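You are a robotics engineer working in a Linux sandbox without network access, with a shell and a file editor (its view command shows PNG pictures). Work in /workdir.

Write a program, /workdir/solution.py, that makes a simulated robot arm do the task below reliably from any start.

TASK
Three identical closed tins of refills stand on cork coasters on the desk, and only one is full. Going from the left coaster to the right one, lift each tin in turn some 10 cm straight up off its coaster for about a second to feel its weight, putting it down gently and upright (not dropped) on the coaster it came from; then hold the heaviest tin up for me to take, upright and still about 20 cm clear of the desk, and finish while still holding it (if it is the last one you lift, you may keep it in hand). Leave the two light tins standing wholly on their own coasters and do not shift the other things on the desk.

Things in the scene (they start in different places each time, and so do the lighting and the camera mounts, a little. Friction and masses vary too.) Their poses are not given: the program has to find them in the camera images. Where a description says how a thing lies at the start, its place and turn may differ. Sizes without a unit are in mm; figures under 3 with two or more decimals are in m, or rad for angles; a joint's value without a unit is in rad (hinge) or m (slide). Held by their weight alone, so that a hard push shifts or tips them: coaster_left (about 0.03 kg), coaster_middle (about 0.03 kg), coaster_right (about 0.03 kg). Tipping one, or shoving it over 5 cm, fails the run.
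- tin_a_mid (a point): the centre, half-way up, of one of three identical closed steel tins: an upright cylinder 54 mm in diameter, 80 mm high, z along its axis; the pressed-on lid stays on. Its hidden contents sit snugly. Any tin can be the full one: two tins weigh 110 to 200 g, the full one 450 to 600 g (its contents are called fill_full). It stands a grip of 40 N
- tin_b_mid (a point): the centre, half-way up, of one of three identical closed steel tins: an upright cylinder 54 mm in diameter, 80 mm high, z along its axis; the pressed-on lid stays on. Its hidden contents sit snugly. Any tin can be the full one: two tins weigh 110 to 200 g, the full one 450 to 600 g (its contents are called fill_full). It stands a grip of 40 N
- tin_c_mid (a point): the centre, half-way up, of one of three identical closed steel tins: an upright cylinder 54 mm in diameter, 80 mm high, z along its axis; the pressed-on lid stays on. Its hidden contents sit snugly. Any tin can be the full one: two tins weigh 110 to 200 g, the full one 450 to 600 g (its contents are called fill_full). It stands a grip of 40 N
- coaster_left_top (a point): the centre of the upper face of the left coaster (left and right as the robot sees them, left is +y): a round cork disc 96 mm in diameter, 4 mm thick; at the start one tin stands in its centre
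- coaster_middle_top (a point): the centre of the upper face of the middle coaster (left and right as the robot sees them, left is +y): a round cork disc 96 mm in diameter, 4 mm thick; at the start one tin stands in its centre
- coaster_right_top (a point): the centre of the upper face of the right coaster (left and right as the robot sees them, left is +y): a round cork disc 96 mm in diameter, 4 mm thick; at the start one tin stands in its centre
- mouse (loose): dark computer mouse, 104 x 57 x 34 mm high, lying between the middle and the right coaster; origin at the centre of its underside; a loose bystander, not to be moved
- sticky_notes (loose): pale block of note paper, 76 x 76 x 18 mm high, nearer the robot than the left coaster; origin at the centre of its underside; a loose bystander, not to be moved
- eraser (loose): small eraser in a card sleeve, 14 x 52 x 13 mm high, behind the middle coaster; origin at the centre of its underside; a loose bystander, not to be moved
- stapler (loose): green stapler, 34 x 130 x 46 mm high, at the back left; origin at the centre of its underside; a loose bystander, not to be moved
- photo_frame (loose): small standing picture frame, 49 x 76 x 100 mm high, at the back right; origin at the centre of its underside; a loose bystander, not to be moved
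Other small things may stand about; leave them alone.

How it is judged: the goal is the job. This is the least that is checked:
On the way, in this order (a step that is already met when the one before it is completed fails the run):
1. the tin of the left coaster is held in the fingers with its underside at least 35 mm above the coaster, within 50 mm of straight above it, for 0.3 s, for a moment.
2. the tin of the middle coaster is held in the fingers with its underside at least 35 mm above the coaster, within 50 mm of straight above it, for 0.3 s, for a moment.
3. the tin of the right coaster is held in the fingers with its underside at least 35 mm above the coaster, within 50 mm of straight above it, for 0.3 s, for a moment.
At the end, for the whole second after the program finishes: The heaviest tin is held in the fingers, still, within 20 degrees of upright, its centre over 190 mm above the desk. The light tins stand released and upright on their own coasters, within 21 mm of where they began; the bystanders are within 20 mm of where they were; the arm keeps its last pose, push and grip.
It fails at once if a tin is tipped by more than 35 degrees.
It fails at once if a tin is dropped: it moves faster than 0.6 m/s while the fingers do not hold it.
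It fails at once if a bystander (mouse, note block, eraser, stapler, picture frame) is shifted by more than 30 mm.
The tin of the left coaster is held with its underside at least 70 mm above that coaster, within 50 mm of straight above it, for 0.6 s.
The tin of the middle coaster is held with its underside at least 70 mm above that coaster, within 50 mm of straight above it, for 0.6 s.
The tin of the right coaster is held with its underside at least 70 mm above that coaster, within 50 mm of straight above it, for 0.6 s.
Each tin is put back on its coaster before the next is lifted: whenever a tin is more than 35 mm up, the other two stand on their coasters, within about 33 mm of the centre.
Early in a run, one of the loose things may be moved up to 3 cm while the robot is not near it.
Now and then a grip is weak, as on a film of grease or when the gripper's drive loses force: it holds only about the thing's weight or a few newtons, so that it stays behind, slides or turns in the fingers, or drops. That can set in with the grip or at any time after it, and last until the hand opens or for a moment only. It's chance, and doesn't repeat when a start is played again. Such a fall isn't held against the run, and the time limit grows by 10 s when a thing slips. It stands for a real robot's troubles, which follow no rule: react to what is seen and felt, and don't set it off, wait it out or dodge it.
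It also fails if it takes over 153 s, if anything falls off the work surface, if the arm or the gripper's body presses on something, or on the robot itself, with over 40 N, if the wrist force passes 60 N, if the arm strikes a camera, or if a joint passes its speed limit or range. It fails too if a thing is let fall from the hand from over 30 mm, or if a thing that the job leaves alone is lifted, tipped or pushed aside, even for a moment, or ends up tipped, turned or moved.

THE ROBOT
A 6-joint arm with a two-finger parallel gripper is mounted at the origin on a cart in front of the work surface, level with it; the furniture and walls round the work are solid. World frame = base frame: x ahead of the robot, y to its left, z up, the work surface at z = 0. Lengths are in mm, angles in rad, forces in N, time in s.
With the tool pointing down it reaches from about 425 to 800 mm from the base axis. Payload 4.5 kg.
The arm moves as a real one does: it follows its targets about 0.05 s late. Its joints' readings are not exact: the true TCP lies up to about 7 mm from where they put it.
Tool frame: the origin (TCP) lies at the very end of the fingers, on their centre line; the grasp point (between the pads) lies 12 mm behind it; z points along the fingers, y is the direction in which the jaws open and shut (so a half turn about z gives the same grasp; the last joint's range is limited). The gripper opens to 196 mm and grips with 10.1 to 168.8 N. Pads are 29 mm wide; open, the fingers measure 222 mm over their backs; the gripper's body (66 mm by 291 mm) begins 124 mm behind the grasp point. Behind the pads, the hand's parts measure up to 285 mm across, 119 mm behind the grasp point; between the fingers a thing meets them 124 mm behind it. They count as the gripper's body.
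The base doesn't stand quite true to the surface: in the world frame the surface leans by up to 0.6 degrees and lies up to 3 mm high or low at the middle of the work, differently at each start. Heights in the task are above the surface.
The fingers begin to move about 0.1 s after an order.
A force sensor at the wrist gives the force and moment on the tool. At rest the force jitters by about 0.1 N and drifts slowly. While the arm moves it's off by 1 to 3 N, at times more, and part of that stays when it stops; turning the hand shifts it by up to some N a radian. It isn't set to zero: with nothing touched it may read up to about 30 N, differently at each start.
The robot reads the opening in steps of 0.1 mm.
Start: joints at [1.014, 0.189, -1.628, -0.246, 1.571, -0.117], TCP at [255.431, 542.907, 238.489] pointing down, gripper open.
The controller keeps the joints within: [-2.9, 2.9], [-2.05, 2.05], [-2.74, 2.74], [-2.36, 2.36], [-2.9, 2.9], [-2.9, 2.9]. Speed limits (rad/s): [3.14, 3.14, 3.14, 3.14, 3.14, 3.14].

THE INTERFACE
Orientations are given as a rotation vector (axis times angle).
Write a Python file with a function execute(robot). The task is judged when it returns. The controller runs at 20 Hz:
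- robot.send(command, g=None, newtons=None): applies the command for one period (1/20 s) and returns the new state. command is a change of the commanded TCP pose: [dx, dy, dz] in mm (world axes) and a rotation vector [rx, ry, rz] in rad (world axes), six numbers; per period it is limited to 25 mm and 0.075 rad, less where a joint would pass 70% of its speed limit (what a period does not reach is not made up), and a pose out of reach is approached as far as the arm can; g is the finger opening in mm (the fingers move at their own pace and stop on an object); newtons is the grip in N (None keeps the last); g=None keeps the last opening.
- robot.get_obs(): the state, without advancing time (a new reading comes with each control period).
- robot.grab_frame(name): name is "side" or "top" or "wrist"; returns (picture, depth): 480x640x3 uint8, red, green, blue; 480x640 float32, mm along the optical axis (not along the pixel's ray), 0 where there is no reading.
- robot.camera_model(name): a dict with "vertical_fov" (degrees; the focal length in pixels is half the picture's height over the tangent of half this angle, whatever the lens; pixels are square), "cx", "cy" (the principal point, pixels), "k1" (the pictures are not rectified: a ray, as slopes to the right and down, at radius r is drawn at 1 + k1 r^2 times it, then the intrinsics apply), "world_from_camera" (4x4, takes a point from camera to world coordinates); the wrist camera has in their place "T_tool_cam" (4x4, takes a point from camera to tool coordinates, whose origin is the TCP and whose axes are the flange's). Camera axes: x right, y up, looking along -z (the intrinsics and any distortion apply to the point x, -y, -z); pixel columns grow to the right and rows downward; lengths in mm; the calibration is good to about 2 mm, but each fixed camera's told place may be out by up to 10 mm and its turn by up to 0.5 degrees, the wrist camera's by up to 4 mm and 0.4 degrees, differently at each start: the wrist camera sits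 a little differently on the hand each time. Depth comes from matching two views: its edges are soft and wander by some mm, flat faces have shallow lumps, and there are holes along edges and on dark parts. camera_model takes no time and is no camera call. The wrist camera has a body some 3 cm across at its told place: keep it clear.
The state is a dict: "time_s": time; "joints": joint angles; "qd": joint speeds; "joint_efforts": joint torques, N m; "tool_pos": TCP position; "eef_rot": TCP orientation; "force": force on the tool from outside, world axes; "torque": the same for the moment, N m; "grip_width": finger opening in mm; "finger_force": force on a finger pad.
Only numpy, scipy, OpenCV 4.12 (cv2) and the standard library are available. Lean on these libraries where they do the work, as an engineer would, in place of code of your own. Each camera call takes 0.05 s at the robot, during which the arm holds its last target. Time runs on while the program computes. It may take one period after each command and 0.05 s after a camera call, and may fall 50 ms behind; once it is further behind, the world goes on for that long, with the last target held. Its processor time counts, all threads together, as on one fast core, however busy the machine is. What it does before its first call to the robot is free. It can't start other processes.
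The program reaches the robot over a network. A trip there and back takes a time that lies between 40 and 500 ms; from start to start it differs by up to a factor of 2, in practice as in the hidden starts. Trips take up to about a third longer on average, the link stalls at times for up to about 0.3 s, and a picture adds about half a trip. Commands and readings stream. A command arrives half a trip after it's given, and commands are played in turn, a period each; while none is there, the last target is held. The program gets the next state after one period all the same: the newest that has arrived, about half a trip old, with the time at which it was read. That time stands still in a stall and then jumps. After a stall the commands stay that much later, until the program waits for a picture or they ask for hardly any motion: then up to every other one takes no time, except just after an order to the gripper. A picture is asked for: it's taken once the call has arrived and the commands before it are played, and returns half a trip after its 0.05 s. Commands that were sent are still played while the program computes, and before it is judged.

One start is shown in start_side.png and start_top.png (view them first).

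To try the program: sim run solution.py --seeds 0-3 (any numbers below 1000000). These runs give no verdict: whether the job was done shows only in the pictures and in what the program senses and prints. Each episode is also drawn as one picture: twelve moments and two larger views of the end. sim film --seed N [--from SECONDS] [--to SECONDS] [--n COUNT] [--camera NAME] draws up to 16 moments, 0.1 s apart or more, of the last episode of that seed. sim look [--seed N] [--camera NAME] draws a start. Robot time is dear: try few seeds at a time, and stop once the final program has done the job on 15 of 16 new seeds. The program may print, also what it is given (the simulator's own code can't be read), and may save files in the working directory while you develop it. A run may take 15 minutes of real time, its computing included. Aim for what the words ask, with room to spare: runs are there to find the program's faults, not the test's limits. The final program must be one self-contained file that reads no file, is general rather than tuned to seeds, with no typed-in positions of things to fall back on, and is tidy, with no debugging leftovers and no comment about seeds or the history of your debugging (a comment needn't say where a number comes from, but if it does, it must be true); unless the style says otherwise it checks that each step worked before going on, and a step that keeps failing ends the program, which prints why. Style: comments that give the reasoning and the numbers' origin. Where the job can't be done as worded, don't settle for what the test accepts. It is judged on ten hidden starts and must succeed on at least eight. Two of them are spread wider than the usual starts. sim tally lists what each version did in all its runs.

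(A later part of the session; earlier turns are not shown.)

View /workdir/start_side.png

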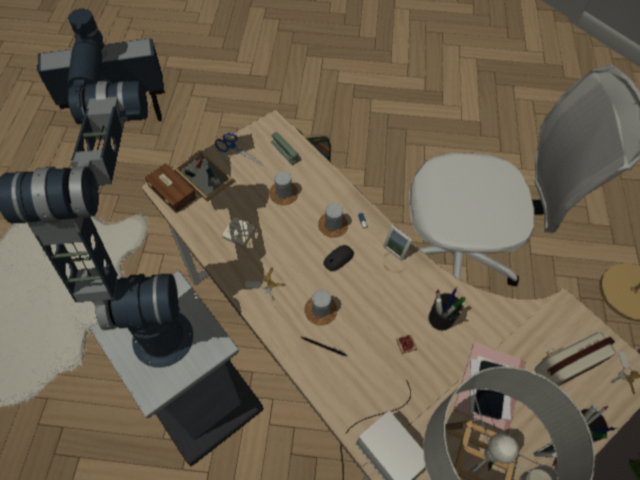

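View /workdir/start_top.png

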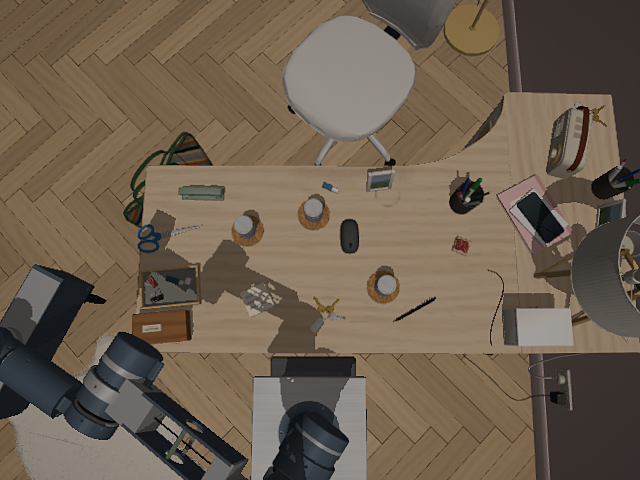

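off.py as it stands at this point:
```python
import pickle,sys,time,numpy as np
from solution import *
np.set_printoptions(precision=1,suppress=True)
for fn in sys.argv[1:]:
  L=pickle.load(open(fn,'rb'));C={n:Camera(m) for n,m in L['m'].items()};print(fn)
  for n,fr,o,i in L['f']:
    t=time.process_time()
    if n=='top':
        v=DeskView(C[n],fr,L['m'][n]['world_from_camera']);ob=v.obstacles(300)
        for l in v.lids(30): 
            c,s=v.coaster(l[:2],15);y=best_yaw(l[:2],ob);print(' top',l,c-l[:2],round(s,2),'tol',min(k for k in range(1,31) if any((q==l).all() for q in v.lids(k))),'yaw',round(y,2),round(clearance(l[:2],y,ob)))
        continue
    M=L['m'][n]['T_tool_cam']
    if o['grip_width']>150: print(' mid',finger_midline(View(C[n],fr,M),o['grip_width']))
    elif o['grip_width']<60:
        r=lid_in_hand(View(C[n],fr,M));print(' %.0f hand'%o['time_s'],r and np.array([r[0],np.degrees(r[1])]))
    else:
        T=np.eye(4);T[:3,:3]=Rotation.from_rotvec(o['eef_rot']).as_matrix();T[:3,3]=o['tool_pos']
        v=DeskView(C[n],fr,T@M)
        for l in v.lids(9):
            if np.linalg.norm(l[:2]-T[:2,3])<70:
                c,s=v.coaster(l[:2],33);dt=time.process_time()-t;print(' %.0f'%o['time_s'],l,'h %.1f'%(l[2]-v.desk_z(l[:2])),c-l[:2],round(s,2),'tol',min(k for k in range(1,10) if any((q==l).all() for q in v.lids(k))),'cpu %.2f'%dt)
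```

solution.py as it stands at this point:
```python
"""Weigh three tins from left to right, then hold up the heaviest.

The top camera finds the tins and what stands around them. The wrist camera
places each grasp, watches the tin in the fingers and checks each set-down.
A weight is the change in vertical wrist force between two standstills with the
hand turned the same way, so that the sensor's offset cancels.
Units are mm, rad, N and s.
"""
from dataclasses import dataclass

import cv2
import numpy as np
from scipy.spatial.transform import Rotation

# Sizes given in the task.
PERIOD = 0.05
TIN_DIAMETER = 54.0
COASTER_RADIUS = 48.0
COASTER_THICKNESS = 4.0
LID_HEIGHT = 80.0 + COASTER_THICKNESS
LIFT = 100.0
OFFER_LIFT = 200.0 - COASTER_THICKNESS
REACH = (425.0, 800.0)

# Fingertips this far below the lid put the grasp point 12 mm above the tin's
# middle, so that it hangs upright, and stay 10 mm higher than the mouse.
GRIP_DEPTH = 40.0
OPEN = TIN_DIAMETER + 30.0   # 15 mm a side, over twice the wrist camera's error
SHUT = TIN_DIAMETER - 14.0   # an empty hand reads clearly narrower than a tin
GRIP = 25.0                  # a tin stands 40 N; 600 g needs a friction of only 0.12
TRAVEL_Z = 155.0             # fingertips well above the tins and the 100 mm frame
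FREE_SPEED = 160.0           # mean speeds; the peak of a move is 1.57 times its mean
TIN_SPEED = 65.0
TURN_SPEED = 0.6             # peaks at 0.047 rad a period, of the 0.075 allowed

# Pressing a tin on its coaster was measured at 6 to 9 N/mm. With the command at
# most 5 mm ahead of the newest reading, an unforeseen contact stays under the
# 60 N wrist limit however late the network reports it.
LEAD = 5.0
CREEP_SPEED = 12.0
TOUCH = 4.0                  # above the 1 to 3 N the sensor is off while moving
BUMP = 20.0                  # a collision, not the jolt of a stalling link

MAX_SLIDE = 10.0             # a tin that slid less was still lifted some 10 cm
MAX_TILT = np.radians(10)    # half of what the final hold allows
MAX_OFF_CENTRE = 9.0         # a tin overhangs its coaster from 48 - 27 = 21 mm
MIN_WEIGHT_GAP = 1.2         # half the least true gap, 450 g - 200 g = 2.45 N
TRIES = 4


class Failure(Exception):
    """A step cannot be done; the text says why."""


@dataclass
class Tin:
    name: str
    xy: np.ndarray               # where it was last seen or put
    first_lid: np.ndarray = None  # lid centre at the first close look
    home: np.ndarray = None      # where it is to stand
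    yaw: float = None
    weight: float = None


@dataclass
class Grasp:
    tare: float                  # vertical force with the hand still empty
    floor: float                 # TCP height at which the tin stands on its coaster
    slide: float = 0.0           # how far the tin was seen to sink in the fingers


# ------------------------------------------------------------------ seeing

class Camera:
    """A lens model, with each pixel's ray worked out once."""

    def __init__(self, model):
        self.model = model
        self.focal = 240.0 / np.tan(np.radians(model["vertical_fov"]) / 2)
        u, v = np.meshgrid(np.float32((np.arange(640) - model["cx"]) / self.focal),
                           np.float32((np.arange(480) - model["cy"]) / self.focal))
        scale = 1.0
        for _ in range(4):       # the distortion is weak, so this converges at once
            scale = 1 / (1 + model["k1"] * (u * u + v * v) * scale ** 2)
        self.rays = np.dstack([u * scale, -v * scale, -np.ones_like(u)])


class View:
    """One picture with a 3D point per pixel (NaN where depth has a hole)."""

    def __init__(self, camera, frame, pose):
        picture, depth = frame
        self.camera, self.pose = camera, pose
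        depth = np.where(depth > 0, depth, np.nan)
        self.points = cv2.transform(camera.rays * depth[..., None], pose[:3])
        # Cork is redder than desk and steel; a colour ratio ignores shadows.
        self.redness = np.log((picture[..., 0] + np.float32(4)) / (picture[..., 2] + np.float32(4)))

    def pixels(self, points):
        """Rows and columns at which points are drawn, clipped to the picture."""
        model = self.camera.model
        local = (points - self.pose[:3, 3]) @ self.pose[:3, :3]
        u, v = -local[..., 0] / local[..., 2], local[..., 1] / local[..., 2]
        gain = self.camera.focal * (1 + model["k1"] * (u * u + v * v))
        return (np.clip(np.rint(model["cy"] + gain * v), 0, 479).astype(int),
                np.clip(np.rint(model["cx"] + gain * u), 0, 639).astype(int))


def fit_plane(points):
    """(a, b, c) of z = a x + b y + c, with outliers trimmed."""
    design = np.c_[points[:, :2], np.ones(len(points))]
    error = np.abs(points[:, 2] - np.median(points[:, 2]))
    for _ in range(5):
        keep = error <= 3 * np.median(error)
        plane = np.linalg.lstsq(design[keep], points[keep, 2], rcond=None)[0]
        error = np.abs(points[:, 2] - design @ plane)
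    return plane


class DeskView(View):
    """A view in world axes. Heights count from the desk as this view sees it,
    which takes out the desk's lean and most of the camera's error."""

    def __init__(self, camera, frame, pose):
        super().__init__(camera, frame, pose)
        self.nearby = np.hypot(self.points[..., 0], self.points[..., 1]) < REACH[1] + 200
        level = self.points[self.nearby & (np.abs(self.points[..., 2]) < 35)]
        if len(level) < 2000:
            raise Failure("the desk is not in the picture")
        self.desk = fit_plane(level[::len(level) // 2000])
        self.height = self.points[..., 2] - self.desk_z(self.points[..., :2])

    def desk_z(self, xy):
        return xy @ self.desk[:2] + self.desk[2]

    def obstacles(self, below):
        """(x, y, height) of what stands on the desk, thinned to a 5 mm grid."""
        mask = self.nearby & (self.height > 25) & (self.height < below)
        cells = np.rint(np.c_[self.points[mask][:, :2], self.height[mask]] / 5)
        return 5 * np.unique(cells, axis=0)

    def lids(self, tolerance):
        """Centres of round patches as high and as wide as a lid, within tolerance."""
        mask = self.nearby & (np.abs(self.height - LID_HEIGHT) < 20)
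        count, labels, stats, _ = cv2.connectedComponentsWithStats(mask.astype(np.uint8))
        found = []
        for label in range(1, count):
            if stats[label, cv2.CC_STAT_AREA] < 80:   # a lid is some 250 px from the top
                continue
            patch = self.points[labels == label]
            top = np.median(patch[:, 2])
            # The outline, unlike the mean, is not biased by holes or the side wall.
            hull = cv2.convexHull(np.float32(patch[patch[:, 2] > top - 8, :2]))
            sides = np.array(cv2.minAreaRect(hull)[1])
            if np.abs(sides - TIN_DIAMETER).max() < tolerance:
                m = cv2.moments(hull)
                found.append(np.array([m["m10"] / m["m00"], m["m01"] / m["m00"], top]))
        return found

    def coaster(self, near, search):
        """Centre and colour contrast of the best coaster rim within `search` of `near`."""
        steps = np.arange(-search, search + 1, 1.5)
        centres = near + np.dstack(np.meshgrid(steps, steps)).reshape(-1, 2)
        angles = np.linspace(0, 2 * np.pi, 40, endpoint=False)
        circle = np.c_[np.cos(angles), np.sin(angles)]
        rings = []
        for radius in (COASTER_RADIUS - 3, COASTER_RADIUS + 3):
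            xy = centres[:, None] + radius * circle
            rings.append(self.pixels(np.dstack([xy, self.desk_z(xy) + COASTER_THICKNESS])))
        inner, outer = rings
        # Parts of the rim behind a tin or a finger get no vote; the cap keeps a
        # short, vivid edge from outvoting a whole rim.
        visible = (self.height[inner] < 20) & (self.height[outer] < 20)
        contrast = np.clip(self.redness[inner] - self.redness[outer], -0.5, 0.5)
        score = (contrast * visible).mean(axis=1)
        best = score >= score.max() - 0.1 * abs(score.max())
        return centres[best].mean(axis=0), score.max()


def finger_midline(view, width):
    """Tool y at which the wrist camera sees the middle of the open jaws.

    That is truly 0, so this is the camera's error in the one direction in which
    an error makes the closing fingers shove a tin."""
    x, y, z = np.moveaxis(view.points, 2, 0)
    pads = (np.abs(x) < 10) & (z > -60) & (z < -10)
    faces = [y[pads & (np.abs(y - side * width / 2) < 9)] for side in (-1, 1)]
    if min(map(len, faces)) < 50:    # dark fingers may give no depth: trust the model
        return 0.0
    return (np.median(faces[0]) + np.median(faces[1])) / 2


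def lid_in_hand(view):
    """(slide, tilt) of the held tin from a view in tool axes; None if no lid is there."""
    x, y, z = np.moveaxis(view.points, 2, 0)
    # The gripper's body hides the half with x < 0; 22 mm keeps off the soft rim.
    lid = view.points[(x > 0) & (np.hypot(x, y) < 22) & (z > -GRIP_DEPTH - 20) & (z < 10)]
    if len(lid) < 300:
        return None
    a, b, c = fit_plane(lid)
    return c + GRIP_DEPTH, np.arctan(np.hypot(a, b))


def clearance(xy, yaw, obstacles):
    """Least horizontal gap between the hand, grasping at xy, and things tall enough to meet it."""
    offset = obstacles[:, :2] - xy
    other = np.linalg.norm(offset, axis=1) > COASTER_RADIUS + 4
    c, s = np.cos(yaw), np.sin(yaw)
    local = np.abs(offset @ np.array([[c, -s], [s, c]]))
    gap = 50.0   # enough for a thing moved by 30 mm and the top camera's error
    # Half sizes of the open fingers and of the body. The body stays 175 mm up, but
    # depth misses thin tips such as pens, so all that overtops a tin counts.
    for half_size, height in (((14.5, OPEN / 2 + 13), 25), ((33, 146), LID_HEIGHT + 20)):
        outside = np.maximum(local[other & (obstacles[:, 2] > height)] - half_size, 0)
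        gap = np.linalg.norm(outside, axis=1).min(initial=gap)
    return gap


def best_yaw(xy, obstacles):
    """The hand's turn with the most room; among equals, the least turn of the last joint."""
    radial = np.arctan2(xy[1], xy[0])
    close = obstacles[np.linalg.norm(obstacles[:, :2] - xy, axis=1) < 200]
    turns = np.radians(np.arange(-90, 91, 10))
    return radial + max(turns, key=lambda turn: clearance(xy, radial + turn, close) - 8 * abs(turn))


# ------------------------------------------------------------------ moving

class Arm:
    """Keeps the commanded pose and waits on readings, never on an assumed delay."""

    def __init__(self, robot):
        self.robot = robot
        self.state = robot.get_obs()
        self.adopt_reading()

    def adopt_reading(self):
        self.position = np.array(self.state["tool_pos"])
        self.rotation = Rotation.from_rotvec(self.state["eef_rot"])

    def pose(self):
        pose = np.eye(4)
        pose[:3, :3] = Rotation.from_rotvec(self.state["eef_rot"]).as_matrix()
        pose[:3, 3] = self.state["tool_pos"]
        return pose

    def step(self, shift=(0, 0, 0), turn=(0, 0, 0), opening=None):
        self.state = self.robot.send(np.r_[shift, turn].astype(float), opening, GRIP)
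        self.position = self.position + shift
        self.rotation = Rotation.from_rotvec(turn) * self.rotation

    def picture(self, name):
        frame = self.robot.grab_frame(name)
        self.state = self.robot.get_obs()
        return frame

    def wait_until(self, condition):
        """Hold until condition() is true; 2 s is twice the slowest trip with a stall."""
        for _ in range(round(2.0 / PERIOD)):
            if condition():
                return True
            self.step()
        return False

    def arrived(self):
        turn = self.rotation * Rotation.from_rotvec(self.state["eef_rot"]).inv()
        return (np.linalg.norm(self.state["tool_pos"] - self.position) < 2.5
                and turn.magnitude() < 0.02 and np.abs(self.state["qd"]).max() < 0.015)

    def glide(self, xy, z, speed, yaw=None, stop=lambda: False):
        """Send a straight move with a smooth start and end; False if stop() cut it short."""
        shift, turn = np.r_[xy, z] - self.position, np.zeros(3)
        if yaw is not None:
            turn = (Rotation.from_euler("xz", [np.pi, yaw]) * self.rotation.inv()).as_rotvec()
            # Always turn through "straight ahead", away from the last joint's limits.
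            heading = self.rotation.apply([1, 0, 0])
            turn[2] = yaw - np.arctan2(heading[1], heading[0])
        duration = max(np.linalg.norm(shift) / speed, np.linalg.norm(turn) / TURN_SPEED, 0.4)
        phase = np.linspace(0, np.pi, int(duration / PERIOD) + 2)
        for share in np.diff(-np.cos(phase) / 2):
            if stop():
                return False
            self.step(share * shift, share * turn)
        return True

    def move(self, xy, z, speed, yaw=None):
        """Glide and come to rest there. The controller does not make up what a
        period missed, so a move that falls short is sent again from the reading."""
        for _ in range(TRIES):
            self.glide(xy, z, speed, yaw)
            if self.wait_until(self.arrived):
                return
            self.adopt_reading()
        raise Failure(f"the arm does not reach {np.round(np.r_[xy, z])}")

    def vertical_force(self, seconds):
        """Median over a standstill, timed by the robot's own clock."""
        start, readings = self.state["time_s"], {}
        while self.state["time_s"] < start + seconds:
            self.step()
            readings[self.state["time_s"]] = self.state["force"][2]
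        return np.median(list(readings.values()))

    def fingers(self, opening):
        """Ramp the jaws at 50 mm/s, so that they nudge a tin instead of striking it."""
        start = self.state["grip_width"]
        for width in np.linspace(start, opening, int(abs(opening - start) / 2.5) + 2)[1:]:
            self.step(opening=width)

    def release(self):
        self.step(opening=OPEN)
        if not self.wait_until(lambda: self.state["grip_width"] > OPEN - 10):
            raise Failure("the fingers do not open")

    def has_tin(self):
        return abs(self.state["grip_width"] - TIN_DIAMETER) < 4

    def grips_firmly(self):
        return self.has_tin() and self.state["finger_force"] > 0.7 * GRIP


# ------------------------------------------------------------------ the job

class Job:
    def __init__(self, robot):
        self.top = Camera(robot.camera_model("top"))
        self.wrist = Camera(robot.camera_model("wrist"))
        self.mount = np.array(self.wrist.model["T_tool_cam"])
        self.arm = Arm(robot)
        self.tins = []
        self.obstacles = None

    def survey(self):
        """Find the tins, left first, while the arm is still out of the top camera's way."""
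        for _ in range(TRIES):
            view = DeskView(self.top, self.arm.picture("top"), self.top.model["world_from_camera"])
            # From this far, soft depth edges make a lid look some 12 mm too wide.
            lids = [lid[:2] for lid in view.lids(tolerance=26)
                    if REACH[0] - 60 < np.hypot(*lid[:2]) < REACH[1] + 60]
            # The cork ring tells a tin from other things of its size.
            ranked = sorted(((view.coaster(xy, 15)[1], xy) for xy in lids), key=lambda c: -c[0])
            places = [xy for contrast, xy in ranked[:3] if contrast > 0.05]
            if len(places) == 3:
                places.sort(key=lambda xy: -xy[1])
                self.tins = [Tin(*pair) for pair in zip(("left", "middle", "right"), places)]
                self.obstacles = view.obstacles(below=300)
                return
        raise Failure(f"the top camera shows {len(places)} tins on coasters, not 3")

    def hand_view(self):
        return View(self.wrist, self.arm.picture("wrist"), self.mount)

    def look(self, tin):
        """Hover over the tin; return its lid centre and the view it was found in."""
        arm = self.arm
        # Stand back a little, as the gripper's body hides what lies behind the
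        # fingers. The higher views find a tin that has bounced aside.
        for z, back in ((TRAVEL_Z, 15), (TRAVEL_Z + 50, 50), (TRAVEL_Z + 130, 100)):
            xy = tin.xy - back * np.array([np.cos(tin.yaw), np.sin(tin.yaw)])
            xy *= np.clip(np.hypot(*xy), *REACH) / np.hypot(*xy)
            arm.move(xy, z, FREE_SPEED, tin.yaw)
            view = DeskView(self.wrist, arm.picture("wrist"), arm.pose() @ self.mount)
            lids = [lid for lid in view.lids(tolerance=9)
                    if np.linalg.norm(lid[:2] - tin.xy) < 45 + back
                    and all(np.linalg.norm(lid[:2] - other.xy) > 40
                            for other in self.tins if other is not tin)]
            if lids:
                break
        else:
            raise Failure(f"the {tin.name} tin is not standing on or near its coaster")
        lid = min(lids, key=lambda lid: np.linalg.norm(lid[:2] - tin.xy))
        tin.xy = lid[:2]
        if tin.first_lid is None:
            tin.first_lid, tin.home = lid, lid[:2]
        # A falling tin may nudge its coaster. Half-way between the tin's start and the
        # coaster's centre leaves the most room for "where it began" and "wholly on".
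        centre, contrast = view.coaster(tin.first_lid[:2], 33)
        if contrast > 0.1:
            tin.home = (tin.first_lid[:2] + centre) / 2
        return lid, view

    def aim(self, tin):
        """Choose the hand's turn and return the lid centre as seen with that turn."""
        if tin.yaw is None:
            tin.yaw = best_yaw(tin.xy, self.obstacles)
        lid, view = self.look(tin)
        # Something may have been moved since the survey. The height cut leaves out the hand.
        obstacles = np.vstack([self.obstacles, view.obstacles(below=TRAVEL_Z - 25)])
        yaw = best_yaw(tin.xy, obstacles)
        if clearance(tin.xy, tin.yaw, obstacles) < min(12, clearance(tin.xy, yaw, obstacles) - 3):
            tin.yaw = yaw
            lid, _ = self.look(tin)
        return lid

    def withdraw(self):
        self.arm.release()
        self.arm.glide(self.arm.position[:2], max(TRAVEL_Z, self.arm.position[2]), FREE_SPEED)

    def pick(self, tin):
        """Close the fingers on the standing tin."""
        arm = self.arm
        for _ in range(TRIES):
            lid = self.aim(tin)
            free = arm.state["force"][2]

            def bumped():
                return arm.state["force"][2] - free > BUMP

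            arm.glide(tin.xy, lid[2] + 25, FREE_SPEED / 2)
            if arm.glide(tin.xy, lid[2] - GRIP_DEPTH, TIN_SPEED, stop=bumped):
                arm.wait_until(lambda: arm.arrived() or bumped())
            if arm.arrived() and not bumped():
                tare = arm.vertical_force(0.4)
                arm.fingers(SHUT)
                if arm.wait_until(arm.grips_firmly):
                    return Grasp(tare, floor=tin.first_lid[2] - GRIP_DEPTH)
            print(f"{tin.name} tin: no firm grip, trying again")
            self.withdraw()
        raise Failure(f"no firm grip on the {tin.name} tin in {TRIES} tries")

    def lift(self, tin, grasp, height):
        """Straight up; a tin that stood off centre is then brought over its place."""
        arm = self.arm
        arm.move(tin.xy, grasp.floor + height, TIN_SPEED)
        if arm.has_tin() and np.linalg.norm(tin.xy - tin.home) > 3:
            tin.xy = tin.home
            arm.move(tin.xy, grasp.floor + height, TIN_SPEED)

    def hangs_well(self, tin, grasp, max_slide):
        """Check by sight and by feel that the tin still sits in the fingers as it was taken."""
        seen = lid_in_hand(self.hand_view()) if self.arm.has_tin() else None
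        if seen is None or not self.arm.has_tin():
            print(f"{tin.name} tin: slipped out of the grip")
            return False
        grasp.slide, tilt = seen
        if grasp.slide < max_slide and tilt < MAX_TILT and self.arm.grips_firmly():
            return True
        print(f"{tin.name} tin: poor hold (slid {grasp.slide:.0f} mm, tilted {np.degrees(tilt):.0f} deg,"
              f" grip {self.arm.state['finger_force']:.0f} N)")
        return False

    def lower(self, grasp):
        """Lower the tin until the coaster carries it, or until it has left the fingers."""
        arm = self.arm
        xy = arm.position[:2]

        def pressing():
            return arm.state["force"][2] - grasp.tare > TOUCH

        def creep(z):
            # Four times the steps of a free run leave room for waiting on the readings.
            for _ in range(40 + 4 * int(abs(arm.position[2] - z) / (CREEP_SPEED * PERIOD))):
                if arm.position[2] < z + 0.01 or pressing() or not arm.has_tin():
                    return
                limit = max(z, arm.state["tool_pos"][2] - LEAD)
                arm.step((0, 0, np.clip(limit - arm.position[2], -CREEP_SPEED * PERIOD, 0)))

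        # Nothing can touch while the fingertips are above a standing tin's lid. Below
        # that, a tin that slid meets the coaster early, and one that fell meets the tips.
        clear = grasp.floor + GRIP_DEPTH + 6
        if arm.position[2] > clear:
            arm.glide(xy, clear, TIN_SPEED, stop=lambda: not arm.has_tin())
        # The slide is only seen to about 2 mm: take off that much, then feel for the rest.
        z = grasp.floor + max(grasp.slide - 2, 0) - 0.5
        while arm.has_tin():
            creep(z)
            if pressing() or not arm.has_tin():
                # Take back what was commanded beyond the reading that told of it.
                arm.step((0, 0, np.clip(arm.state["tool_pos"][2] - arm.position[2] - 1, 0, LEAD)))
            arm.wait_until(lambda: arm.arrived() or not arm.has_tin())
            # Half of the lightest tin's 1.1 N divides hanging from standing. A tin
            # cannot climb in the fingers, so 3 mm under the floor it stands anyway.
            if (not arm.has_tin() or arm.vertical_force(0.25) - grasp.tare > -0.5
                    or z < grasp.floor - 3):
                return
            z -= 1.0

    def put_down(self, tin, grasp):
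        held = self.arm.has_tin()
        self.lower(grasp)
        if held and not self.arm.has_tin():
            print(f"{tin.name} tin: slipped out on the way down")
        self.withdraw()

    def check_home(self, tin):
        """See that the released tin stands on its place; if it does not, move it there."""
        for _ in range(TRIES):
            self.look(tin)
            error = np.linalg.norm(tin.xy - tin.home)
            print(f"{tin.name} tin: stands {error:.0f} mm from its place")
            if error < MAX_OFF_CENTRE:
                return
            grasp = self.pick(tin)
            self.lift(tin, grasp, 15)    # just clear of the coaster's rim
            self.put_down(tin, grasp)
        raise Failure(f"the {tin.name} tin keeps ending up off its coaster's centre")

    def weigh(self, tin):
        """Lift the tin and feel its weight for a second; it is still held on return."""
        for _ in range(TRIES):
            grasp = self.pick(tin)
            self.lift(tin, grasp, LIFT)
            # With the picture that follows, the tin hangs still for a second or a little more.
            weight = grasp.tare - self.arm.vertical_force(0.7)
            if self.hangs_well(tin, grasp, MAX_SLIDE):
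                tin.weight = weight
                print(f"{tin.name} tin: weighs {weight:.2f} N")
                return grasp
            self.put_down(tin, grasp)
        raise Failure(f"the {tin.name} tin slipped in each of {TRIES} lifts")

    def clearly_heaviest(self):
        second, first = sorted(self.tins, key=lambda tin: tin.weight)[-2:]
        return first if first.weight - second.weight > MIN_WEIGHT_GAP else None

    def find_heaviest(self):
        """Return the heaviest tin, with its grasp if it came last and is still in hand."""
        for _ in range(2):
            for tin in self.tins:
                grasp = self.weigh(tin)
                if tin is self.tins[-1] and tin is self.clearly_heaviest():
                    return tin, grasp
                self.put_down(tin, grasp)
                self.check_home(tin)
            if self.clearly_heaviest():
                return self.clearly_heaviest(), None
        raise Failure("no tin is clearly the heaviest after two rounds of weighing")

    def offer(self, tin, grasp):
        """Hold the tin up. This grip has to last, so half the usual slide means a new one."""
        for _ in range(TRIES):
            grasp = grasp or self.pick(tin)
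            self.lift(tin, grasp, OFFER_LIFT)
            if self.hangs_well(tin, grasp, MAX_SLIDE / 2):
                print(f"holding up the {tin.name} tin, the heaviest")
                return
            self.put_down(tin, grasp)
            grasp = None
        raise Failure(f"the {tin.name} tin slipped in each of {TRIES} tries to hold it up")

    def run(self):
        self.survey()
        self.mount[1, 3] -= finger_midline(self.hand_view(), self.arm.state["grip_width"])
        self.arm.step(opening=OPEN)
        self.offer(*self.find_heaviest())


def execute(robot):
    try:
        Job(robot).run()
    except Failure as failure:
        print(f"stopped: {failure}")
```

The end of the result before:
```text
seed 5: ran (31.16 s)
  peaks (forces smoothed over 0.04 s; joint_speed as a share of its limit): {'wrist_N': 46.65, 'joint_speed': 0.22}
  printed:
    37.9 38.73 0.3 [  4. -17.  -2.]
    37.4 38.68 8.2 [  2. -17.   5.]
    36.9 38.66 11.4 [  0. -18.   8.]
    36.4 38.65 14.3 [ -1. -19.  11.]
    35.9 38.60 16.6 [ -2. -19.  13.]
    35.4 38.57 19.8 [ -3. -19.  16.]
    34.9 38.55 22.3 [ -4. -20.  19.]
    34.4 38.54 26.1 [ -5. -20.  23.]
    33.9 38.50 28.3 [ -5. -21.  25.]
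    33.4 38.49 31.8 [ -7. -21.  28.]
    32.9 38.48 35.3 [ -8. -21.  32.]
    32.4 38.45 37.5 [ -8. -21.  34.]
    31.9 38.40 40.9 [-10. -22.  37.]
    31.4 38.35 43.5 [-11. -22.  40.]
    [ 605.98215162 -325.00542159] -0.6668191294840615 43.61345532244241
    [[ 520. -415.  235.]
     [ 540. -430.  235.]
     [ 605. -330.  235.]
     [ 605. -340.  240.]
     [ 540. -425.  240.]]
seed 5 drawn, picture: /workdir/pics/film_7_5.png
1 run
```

```bash
cd /workdir; python3 - <<'E'
s=open('solution.py').read()
def rep(a,b):
    global s
    assert s.count(a)==1,a
    s=s.replace(a,b)
rep("""            # From this far, soft depth edges make a lid look some 12 mm too wide.
            lids = [lid[:2] for lid in view.lids(tolerance=26)""","""            # From this far, wandering depth edges put a lid's width out by up to 20 mm.
            lids = [lid[:2] for lid in view.lids(tolerance=36)""")
rep("""            # The cork ring tells a tin from other things of its size.
""","""            # The cork ring (contrast about 0.4) tells a tin from other things (under 0.1).
""")
rep("view.coaster(xy, 15)","view.coaster(xy, 18)")
rep("contrast > 0.05]","contrast > 0.13]")
rep("""# Pressing a tin on its coaster was measured at 6 to 9 N/mm. With the command at
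# most 5 mm ahead of the newest reading, an unforeseen contact stays under the
# 60 N wrist limit however late the network reports it.""","""# A command 5 mm below the reading was measured to press a tin on its coaster with
# about 32 N. Kept within that lead, an unforeseen contact stays under the 60 N
# wrist limit however late the network reports it.""")
rep('''    def move(self, xy, z, speed, yaw=None):
        """Glide and come to rest there. The controller does not make up what a
        period missed, so a move that falls short is sent again from the reading."""
        for _ in range(TRIES):
            self.glide(xy, z, speed, yaw)
            if self.wait_until(self.arrived):
                return
''','''    def move(self, xy, z, speed, yaw=None, stop=lambda: False):
        """Glide and come to rest there; False if stop() cut it short."""
        for _ in range(TRIES):
            if not self.glide(xy, z, speed, yaw, stop):
                return False
            if self.wait_until(self.arrived):
                return True
            # The controller does not make up what a period missed: send the rest again.
''')
rep('''        """Straight up; a tin that stood off centre is then brought over its place."""
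        arm = self.arm
        arm.move(tin.xy, grasp.floor + height, TIN_SPEED)
        if arm.has_tin() and np.linalg.norm(tin.xy - tin.home) > 3:
            tin.xy = tin.home
            arm.move(tin.xy, grasp.floor + height, TIN_SPEED)
''','''        """Straight up; a tin that stood off centre is then brought over its place.
        False as soon as the grip is felt to fail."""
        arm = self.arm
        off_centre = np.linalg.norm(tin.xy - tin.home) > 4
        for xy in [tin.xy, tin.home] if off_centre else [tin.xy]:
            if not arm.move(xy, grasp.floor + height, TIN_SPEED, stop=lambda: not arm.grips_firmly()):
                print(f"{tin.name} tin: the grip failed on the way up")
                return False
            tin.xy = xy
        return True
''')
rep('''    def lower(self, grasp):
''','''    def lower(self, tin, grasp):
''')
rep("self.lower(grasp)","self.lower(tin, grasp)")
rep('''        # The slide is only seen to about 2 mm: take off that much, then feel for the rest.
        z = grasp.floor + max(grasp.slide - 2, 0) - 0.5
''','''        # See how far the tin has sunk in the fingers, then feel for the last millimetres.
        slide, _ = self.seat() or (0.0, 0.0)
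        z = min(grasp.floor + max(slide, 0) - 0.5, arm.position[2])
''')
rep('''            # Half of the lightest tin's 1.1 N divides hanging from standing. A tin
            # cannot climb in the fingers, so 3 mm under the floor it stands anyway.
            if (not arm.has_tin() or arm.vertical_force(0.25) - grasp.tare > -0.5
                    or z < grasp.floor - 3):
                return
''','''            # The tin stands once half its weight is off the hand. It cannot climb
            # in the fingers, so 3 mm under the floor it stands in any case.
            if (not arm.has_tin() or z < grasp.floor - 3
                    or grasp.tare - arm.vertical_force(0.25) < max(tin.weight, LIGHTEST) / 2):
                return
''')
rep("    weight: float = None\n","    weight: float = 0.0\n")
rep("    slide: float = 0.0           # how far the tin was seen to sink in the fingers\n","")
rep("REACH = (425.0, 800.0)\n","LIGHTEST = 1.1               # the weight of 110 g\nREACH = (425.0, 800.0)\n")
rep("# Sizes given","# Figures given")
rep('''    def hangs_well(self''','''    def seat(self):
        """(slide, tilt) of the tin in the fingers, or None if it is not there."""
        return lid_in_hand(self.hand_view()) if self.arm.has_tin() else None

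    def hangs_well(self''')
rep("def hangs_well(self, tin, grasp, max_slide)","def hangs_well(self, tin, max_slide)")
rep("seen = lid_in_hand(self.hand_view()) if self.arm.has_tin() else None","seen = self.seat()")
s=s.replace("grasp.slide","slide")
rep('''            self.lift(tin, grasp, LIFT)
            # With the picture that follows, the tin hangs still for a second or a little more.
            weight = grasp.tare - self.arm.vertical_force(0.7)
            if self.hangs_well(tin, grasp, MAX_SLIDE):
                tin.weight = weight
                print(f"{tin.name} tin: weighs {weight:.2f} N")
                return grasp
''','''            if self.lift(tin, grasp, LIFT):
                # With the picture that follows, the tin hangs still for over a second.
                weight = grasp.tare - self.arm.vertical_force(0.7)
                if self.hangs_well(tin, MAX_SLIDE):
                    tin.weight = weight
                    print(f"{tin.name} tin: weighs {weight:.2f} N")
                    return grasp
''')
rep('''            self.lift(tin, grasp, OFFER_LIFT)
            if self.hangs_well(tin, grasp, MAX_SLIDE / 2):
''','''            if self.lift(tin, grasp, OFFER_LIFT) and self.hangs_well(tin, MAX_SLIDE / 2):
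''')
open('solution.py','w').write(s)
E
cat solution.py wrap.txt > dev.py; sim run dev.py --seeds 6-11
```

```text
seed 6: ran (72.79 s, 0.07 s of it while the program computed)
  peaks (forces smoothed over 0.04 s; joint_speed as a share of its limit): {'wrist_N': 8.45, 'joint_speed': 0.35}
  printed:
    left tin: weighs 1.58 N
    left tin: stands 1 mm from its place
    middle tin: weighs 5.80 N
    middle tin: stands 2 mm from its place
    right tin: weighs 1.86 N
    right tin: stands 1 mm from its place
    holding up the middle tin, the heaviest
    logs/274785.pkl
seed 7: ran (88.13 s, 0.1 s of it while the program computed)
  peaks (forces smoothed over 0.04 s; joint_speed as a share of its limit): {'wrist_N': 13.22, 'joint_speed': 0.26}
  printed:
    left tin: weighs 1.79 N
    left tin: stands 1 mm from its place
    middle tin: weighs 5.37 N
    middle tin: stands 2 mm from its place
    right tin: weighs 1.48 N
    right tin: stands 2 mm from its place
    holding up the middle tin, the heaviest
    logs/274296.pkl
seed 8: ran (90.25 s, 0.07 s of it while the program computed)
  peaks (forces smoothed over 0.04 s; joint_speed as a share of its limit): {'wrist_N': 16.82, 'joint_speed': 0.35}
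  printed:
    left tin: weighs 5.54 N
    left tin: stands 2 mm from its place
    middle tin: weighs 1.75 N
    middle tin: stands 1 mm from its place
    right tin: weighs 1.64 N
    right tin: stands 1 mm from its place
    holding up the left tin, the heaviest
    logs/262500.pkl
seed 9: ran (97.59 s, 0.06 s of it while the program computed)
  peaks (forces smoothed over 0.04 s; joint_speed as a share of its limit): {'wrist_N': 15.65, 'joint_speed': 0.3}
  printed:
    left tin: weighs 5.41 N
    left tin: stands 2 mm from its place
    middle tin: weighs 1.78 N
    middle tin: stands 1 mm from its place
    right tin: weighs 1.58 N
    right tin: stands 2 mm from its place
    holding up the left tin, the heaviest
    logs/268311.pkl
seed 10: ran (92.8 s, 0.06 s of it while the program computed)
  peaks (forces smoothed over 0.04 s; joint_speed as a share of its limit): {'wrist_N': 9.07, 'joint_speed': 0.29}
  printed:
    left tin: weighs 1.49 N
    left tin: stands 1 mm from its place
    middle tin: weighs 5.64 N
    middle tin: stands 2 mm from its place
    right tin: weighs 2.09 N
    right tin: stands 2 mm from its place
    holding up the middle tin, the heaviest
    logs/281240.pkl
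seed 11: ran (86.27 s, 0.06 s of it while the program computed)
  peaks (forces smoothed over 0.04 s; joint_speed as a share of its limit): {'wrist_N': 15.52, 'joint_speed': 0.38}
  printed:
    left tin: weighs 1.66 N
    left tin: stands 2 mm from its place
    middle tin: weighs 4.99 N
    middle tin: stands 1 mm from its place
    right tin: weighs 1.29 N
    right tin: stands 2 mm from its place
    holding up the middle tin, the heaviest
    logs/252473.pkl
seed 6 drawn, picture: /workdir/pics/film_13_6.png
seed 7 drawn, picture: /workdir/pics/film_13_7.png
seed 8 drawn, picture: /workdir/pics/film_13_8.png
seed 9 drawn, picture: /workdir/pics/film_13_9.png
seed 10 drawn, picture: /workdir/pics/film_13_10.png
seed 11 drawn, picture: /workdir/pics/film_13_11.png
6 run
```

```bash
cd /workdir; python3 off.py logs/2*.pkl | grep -E "pkl|top|mid|hand" | awk '/hand/{printf "%s ",$0;next}{print}' | cut -c1-220
cat solution.py > inj.py; cat >> inj.py <<'E'

_lift=Job.lift; _n={}
def lift(self,tin,grasp,h):
    r=_lift(self,tin,grasp,h);k=(tin.name,h);_n[k]=_n.get(k,0)+1;a=self.arm
    if r and _n[k]==1:
        if k==('left',LIFT) or h==OFFER_LIFT:
            a.step(opening=56)
            for i in range(8): a.step()
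            a.step(opening=SHUT)
            for i in range(8): a.step()
            print('INJ drop',a.state['time_s'])
        if k==('middle',LIFT):
            a.move(tin.xy+[-14,12],a.position[2],50);print('INJ shift')
    return r
Job.lift=lift
E
cat wrap.txt >> inj.py; sim run inj.py --seeds 6,8 || true
```

```text
logs/252473.pkl
 top [ 450.1 -374.5   76.7] [ 1.7 -4.1] 0.38 tol 19 yaw -0.69 50
 top [ 436.2 -102.6   76.8] [ 3.5 -0.5] 0.48 tol 16 yaw -0.23 50
 top [401.5 120.3  75.1] [ 0.  -1.1] 0.43 tol 8 yaw 0.29 50
 mid 1.1635437
 14 hand [1.1 1.4]  15 hand [1.2 1.3]  36 hand [-0.3  1.3]  38 hand [1.4 0.9]  60 hand [-0.2  1.1]  62 hand [-0.1  0.7]  85 hand [-0.2  1.3] logs/262500.pkl
 top [ 667.  -474.1   85.1] [-6.  0.] 0.04 tol 17 yaw -0.79 8
 top [ 645.3 -439.6   82.5] [13. -4.] 0.04 tol 16 yaw -0.95 18
 top [492.5 251.   84.8] [ 5.2 -0.8] 0.35 tol 14 yaw 0.47 50
 top [ 460.5 -289.3   85. ] [ 0.  -1.9] 0.41 tol 17 yaw -0.56 50
 top [449.1 101.1  85. ] [2.2 0. ] 0.43 tol 9 yaw 0.22 50
 mid -1.4481392
 13 hand [0.3 1. ]  15 hand [0.3 1.1]  39 hand [0.1 1.1]  41 hand [0.1 1.1]  63 hand [0.1 1.5]  65 hand [0.1 1.2]  89 hand [0.  1.4] logs/268311.pkl
 top [ 673.6 -454.8   82.3] [ 6. -9.] 0.03 tol 28 yaw -0.94 31
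 top [ 621.4 -184.3   80.1] [ 1.7 -2.6] 0.37 tol 6 yaw -0.46 50
 top [590.3 225.5  77.6] [2.  1.3] 0.39 tol 10 yaw 0.36 50
 top [523.5 103.8  82.2] [0.  0.8] 0.39 tol 15 yaw 0.2 50
 mid 1.5015755
 14 hand [0.2 0.9]  16 hand [0.3 0.7]  41 hand [0.1 0.9]  43 hand [0.1 0.7]  67 hand [0.4 0.7]  68 hand [0.4 0.9]  96 hand [0.3 0.8] logs/274296.pkl
 top [ 594.2 -203.2   83.5] [ 2.8 -1.7] 0.39 tol 17 yaw -0.33 50
 top [584.3  21.9  85. ] [ 2.5 -1.2] 0.4 tol 16 yaw 0.04 50
 top [533.7 204.7  87.2] [5.1 1.9] 0.38 tol 10 yaw 0.37 50
 mid -1.2773933
 14 hand [-0.4  0.8]  16 hand [-0.4  0.6]  38 hand [-0.4  1.1]  39 hand [-0.3  0.7]  62 hand [-0.4  1.1]  64 hand [-0.4  1.1]  86 hand [-0.4  0.7] logs/274785.pkl
 top [ 673.  -467.3   89.3] [-11.7  12.9] 0.02 tol 22 yaw -0.78 20
 top [ 644.7 -435.6   89.1] [  6.8 -10.5] 0.04 tol 18 yaw -0.77 20
 top [507.6 190.1  89.9] [-1.   0.5] 0.4 tol 15 yaw 0.36 50
 top [456.6  54.6  87.9] [ 2.2 -3.8] 0.49 tol 12 yaw 0.12 50
 top [ 455.7 -279.7   91.7] [ 2.1 -3.3] 0.44 tol 12 yaw -0.55 50
 mid 0.40473175
 12 hand [-0.1  1.4]  13 hand [-0.1  1.2]  31 hand [-0.2  1.7]  32 hand [-0.1  1.2]  51 hand [-0.1  1.4]  52 hand [-0.1  1.3]  71 hand [-0.1  1.6] logs/281240.pkl
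 top [ 662.6 -453.9   72.1] [  7.5 -10.5] 0.02 tol 21 yaw -1.12 37
 top [681.4  90.7  79.8] [0.8 2.2] 0.36 tol 15 yaw 0.13 50
 top [ 527.1 -230.4   73.5] [ 2.7 -0.9] 0.38 tol 14 yaw -0.59 50
 top [518.6  17.4  80.2] [ 3.  -0.8] 0.46 tol 16 yaw 0.03 50
 mid -3.121231
 15 hand [0.5 0.9]  17 hand [0.5 1. ]  41 hand [2.7 1.3]  43 hand [2.7 1. ]  65 hand [0.2 1. ]  67 hand [0.2 0.9]  91 hand [0.1 0.9] 
seed 6: ran (19.22 s)
  peaks (forces smoothed over 0.04 s; joint_speed as a share of its limit): {'wrist_N': 3.14, 'joint_speed': 0.25}
  printed:
    INJ drop 11.2
    left tin: slipped out of the grip
    stopped: the left tin is not standing on or near its coaster
    logs/274785.pkl
seed 8: ran (125.93 s, 0.09 s of it while the program computed)
  peaks (forces smoothed over 0.04 s; joint_speed as a share of its limit): {'wrist_N': 15.52, 'joint_speed': 0.36}
  printed:
    left tin: the grip failed on the way up
    left tin: weighs 5.27 N
    left tin: stands 5 mm from its place
    INJ shift
    middle tin: weighs 1.64 N
    middle tin: stands 18 mm from its place
    middle tin: stands 1 mm from its place
    right tin: weighs 1.78 N
    right tin: stands 1 mm from its place
    INJ drop 116.4083
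    left tin: slipped out of the grip
    stopped: the left tin is not standing on or near its coaster
    logs/262500.pkl
seed 6 drawn, picture: /workdir/pics/film_15_6.png
seed 8 drawn, picture: /workdir/pics/film_15_8.png
2 run
```

```bash
cd /workdir; sim film --seed 6 --from 10.4 --to 12.6 --n 12 --camera wrist; ls -t pics | head -1 | xargs -I{} cp pics/{} m.png
```

View /workdir/m.png

View /workdir/pics/film_15_8.png

```text
picture: /workdir/pics/part_1_6.png
```

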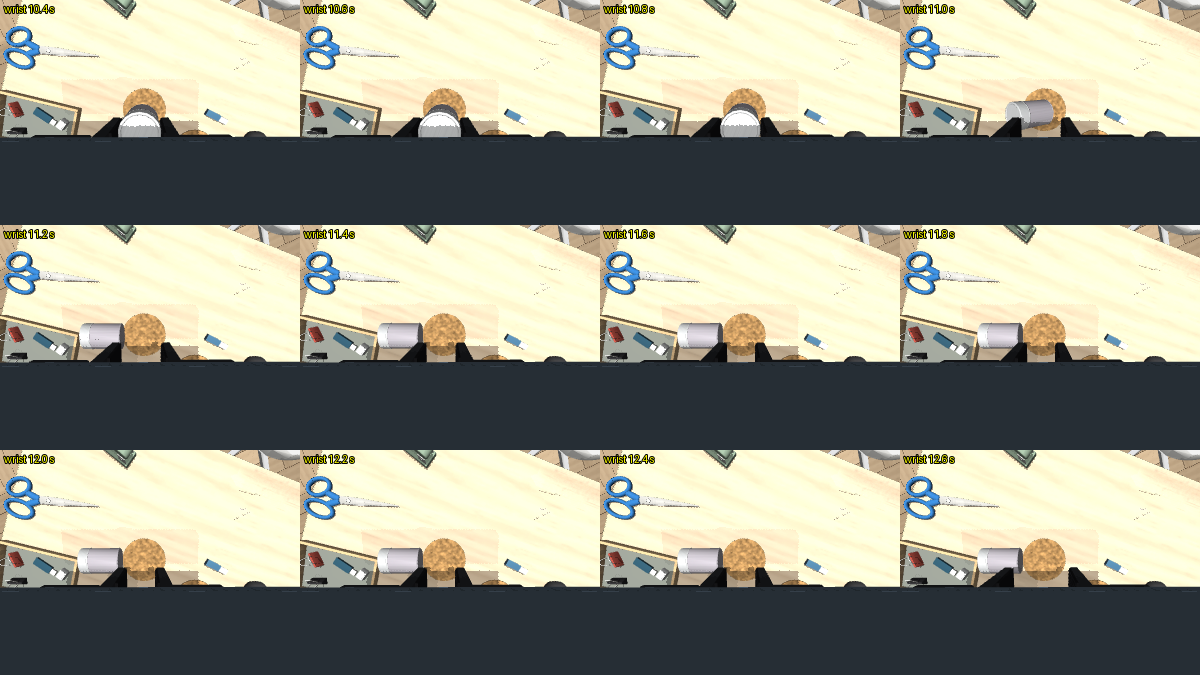

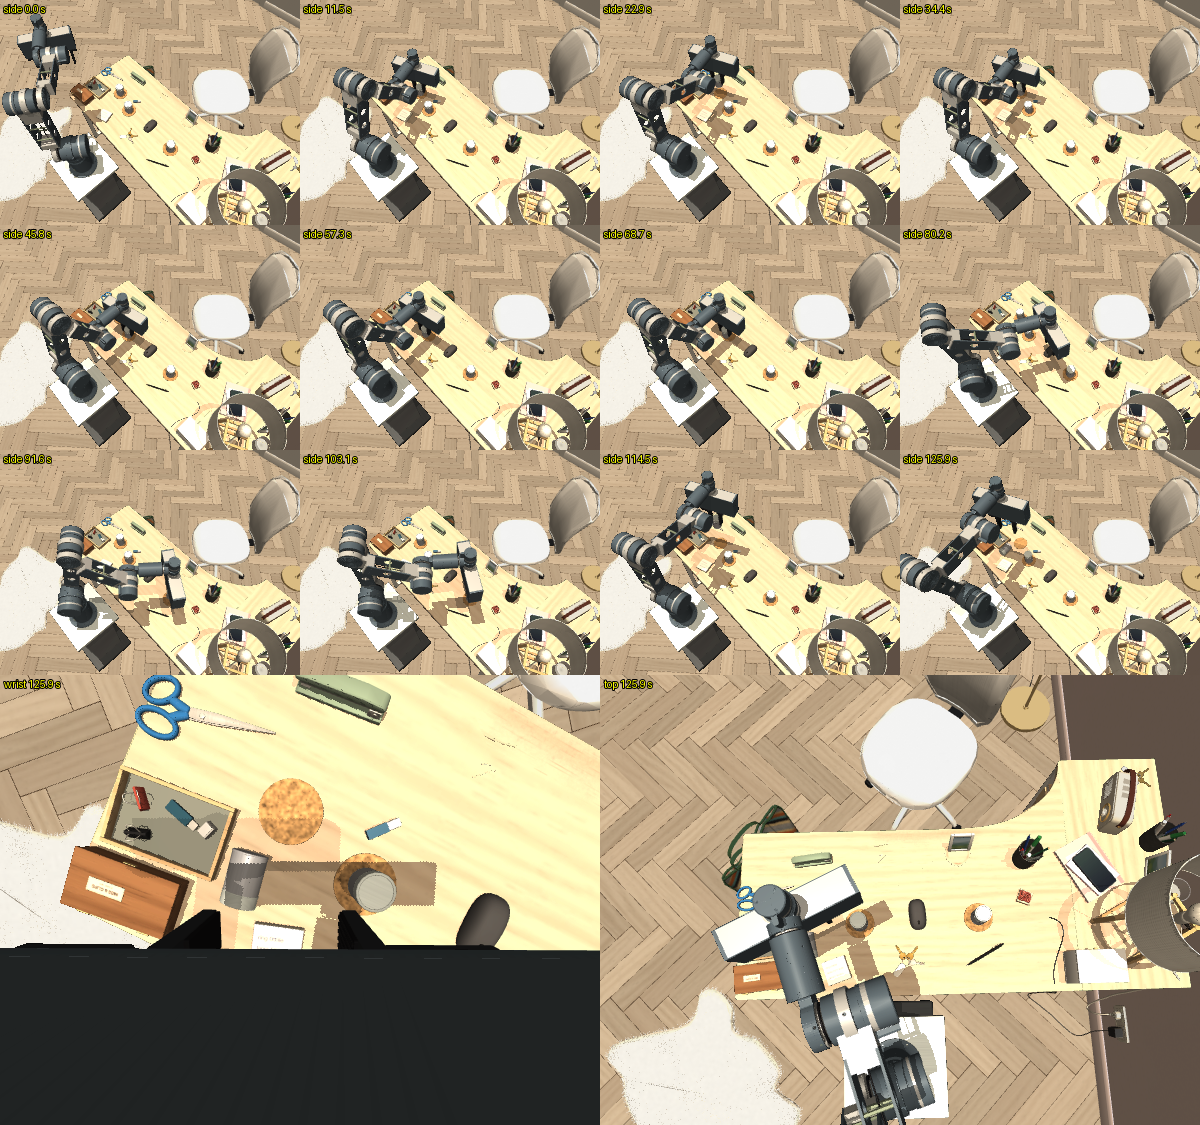

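```bash
cd /workdir; python3 - <<'E'
s=open('solution.py').read()
for a,b in (("or z < grasp.floor - 3","or arm.position[2] < grasp.floor - 3"),("            z -= 1.0\n","            z = min(z, arm.position[2] - 1)\n")):
    assert s.count(a)==1;s=s.replace(a,b)
open('solution.py','w').write(s)
import pickle,numpy as np,glob
for f in glob.glob('logs/*.pkl'):
    O=[x[3] for x in pickle.load(open(f,'rb'))['s']];J=np.array([o['joints'] for o in O]);w=[o['grip_width'] for o in O if o['finger_force']>20]
    print(J.min(0).round(2),J.max(0).round(2),round(min(np.hypot(*o['tool_pos'][:2]) for o in O)),min(w),max(w))
E
sim run solution.py --seeds 100-107
```

```text
[-0.45  0.06 -2.08 -0.92  1.57 -0.14] [ 1.01  0.53 -1.63 -0.25  1.57 -0.11] 534 53.663 54.38399999999999
[-0.54 -0.03 -2.25 -1.01  1.57 -0.16] [ 1.01  0.64 -1.52 -0.25  1.57  0.05] 500 52.53 54.281
[-0.82 -0.23 -2.54 -1.14  1.57 -0.18] [ 1.01  0.48 -1.63 -0.25  1.57 -0.07] 416 53.354 54.38399999999999
[-0.69 -0.23 -2.46 -1.09  1.57 -0.19] [ 1.01  0.4  -1.63 -0.08  1.57 -0.11] 433 52.53 54.281
[-0.79 -0.04 -2.31 -1.04  1.57 -0.18] [ 1.01  0.53 -1.63 -0.25  1.57 -0.09] 479 52.53 54.38399999999999
[ 0.2  -0.27 -2.17 -0.96  1.57 -0.15] [ 1.01  0.36 -1.63 -0.07  1.57 -0.1 ] 440 52.736 52.736
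[-0.41  0.03 -2.24 -1.01  1.57 -0.14] [ 1.01  0.56 -1.58 -0.25  1.57  0.07] 503 52.839 53.972
seed 100: ran (78.35 s)
  peaks (forces smoothed over 0.04 s; joint_speed as a share of its limit): {'wrist_N': 10.65, 'joint_speed': 0.34}
  printed:
    left tin: the grip failed on the way up
    left tin: the grip failed on the way up
    left tin: weighs 1.31 N
    left tin: stands 2 mm from its place
    middle tin: weighs 1.55 N
    middle tin: stands 2 mm from its place
    right tin: weighs 5.42 N
    holding up the right tin, the heaviest
seed 101: ran (104.91 s)
  peaks (forces smoothed over 0.04 s; joint_speed as a share of its limit): {'wrist_N': 14.38, 'joint_speed': 0.26}
  printed:
    left tin: weighs 1.85 N
    left tin: stands 2 mm from its place
    middle tin: the grip failed on the way up
    middle tin: the grip failed on the way up
    middle tin: weighs 5.66 N
    middle tin: stands 4 mm from its place
    right tin: weighs 1.74 N
    right tin: stands 1 mm from its place
    holding up the middle tin, the heaviest
seed 102: ran (78.37 s)
  peaks (forces smoothed over 0.04 s; joint_speed as a share of its limit): {'wrist_N': 11.14, 'joint_speed': 0.3}
  printed:
    left tin: weighs 1.44 N
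    left tin: stands 1 mm from its place
    middle tin: weighs 5.94 N
    middle tin: stands 1 mm from its place
    right tin: weighs 1.50 N
    right tin: stands 1 mm from its place
    holding up the middle tin, the heaviest
seed 103: ran (103.51 s)
  peaks (forces smoothed over 0.04 s; joint_speed as a share of its limit): {'wrist_N': 8.33, 'joint_speed': 0.35}
  printed:
    left tin: the grip failed on the way up
    left tin: weighs 1.77 N
    left tin: stands 1 mm from its place
    middle tin: weighs 5.94 N
    middle tin: stands 2 mm from its place
    right tin: weighs 1.53 N
    right tin: stands 1 mm from its place
    holding up the middle tin, the heaviest
seed 104: ran (89.62 s)
  peaks (forces smoothed over 0.04 s; joint_speed as a share of its limit): {'wrist_N': 14.03, 'joint_speed': 0.32}
  printed:
    left tin: weighs 5.81 N
    left tin: stands 2 mm from its place
    middle tin: weighs 1.67 N
    middle tin: stands 1 mm from its place
    right tin: weighs 1.73 N
    right tin: stands 2 mm from its place
    holding up the left tin, the heaviest
seed 105: ran (98.59 s)
  peaks (forces smoothed over 0.04 s; joint_speed as a share of its limit): {'wrist_N': 16.27, 'joint_speed': 0.27}
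  printed:
    left tin: weighs 5.73 N
    left tin: stands 2 mm from its place
    middle tin: weighs 1.79 N
    middle tin: stands 1 mm from its place
    right tin: weighs 1.51 N
    right tin: stands 1 mm from its place
    holding up the left tin, the heaviest
seed 106: ran (92.69 s)
  peaks (forces smoothed over 0.04 s; joint_speed as a share of its limit): {'wrist_N': 15.82, 'joint_speed': 0.39}
  printed:
    left tin: weighs 5.63 N
    left tin: stands 1 mm from its place
    middle tin: weighs 1.56 N
    middle tin: stands 1 mm from its place
    right tin: weighs 1.62 N
    right tin: stands 2 mm from its place
    holding up the left tin, the heaviest
seed 107: ran (102.82 s)
  peaks (forces smoothed over 0.04 s; joint_speed as a share of its limit): {'wrist_N': 9.98, 'joint_speed': 0.26}
  printed:
    left tin: weighs 1.44 N
    left tin: stands 1 mm from its place
    middle tin: weighs 5.73 N
    middle tin: stands 2 mm from its place
    right tin: weighs 1.67 N
    right tin: stands 2 mm from its place
    middle tin: the grip failed on the way up
    holding up the middle tin, the heaviest
seed 100 drawn, picture: /workdir/pics/film_23_100.png
seed 101 drawn, picture: /workdir/pics/film_23_101.png
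seed 102 drawn, picture: /workdir/pics/film_23_102.png
seed 103 drawn, picture: /workdir/pics/film_23_103.png
seed 104 drawn, picture: /workdir/pics/film_23_104.png
seed 105 drawn, picture: /workdir/pics/film_23_105.png
seed 106 drawn, picture: /workdir/pics/film_23_106.png
seed 107 drawn, picture: /workdir/pics/film_23_107.png
8 run
```

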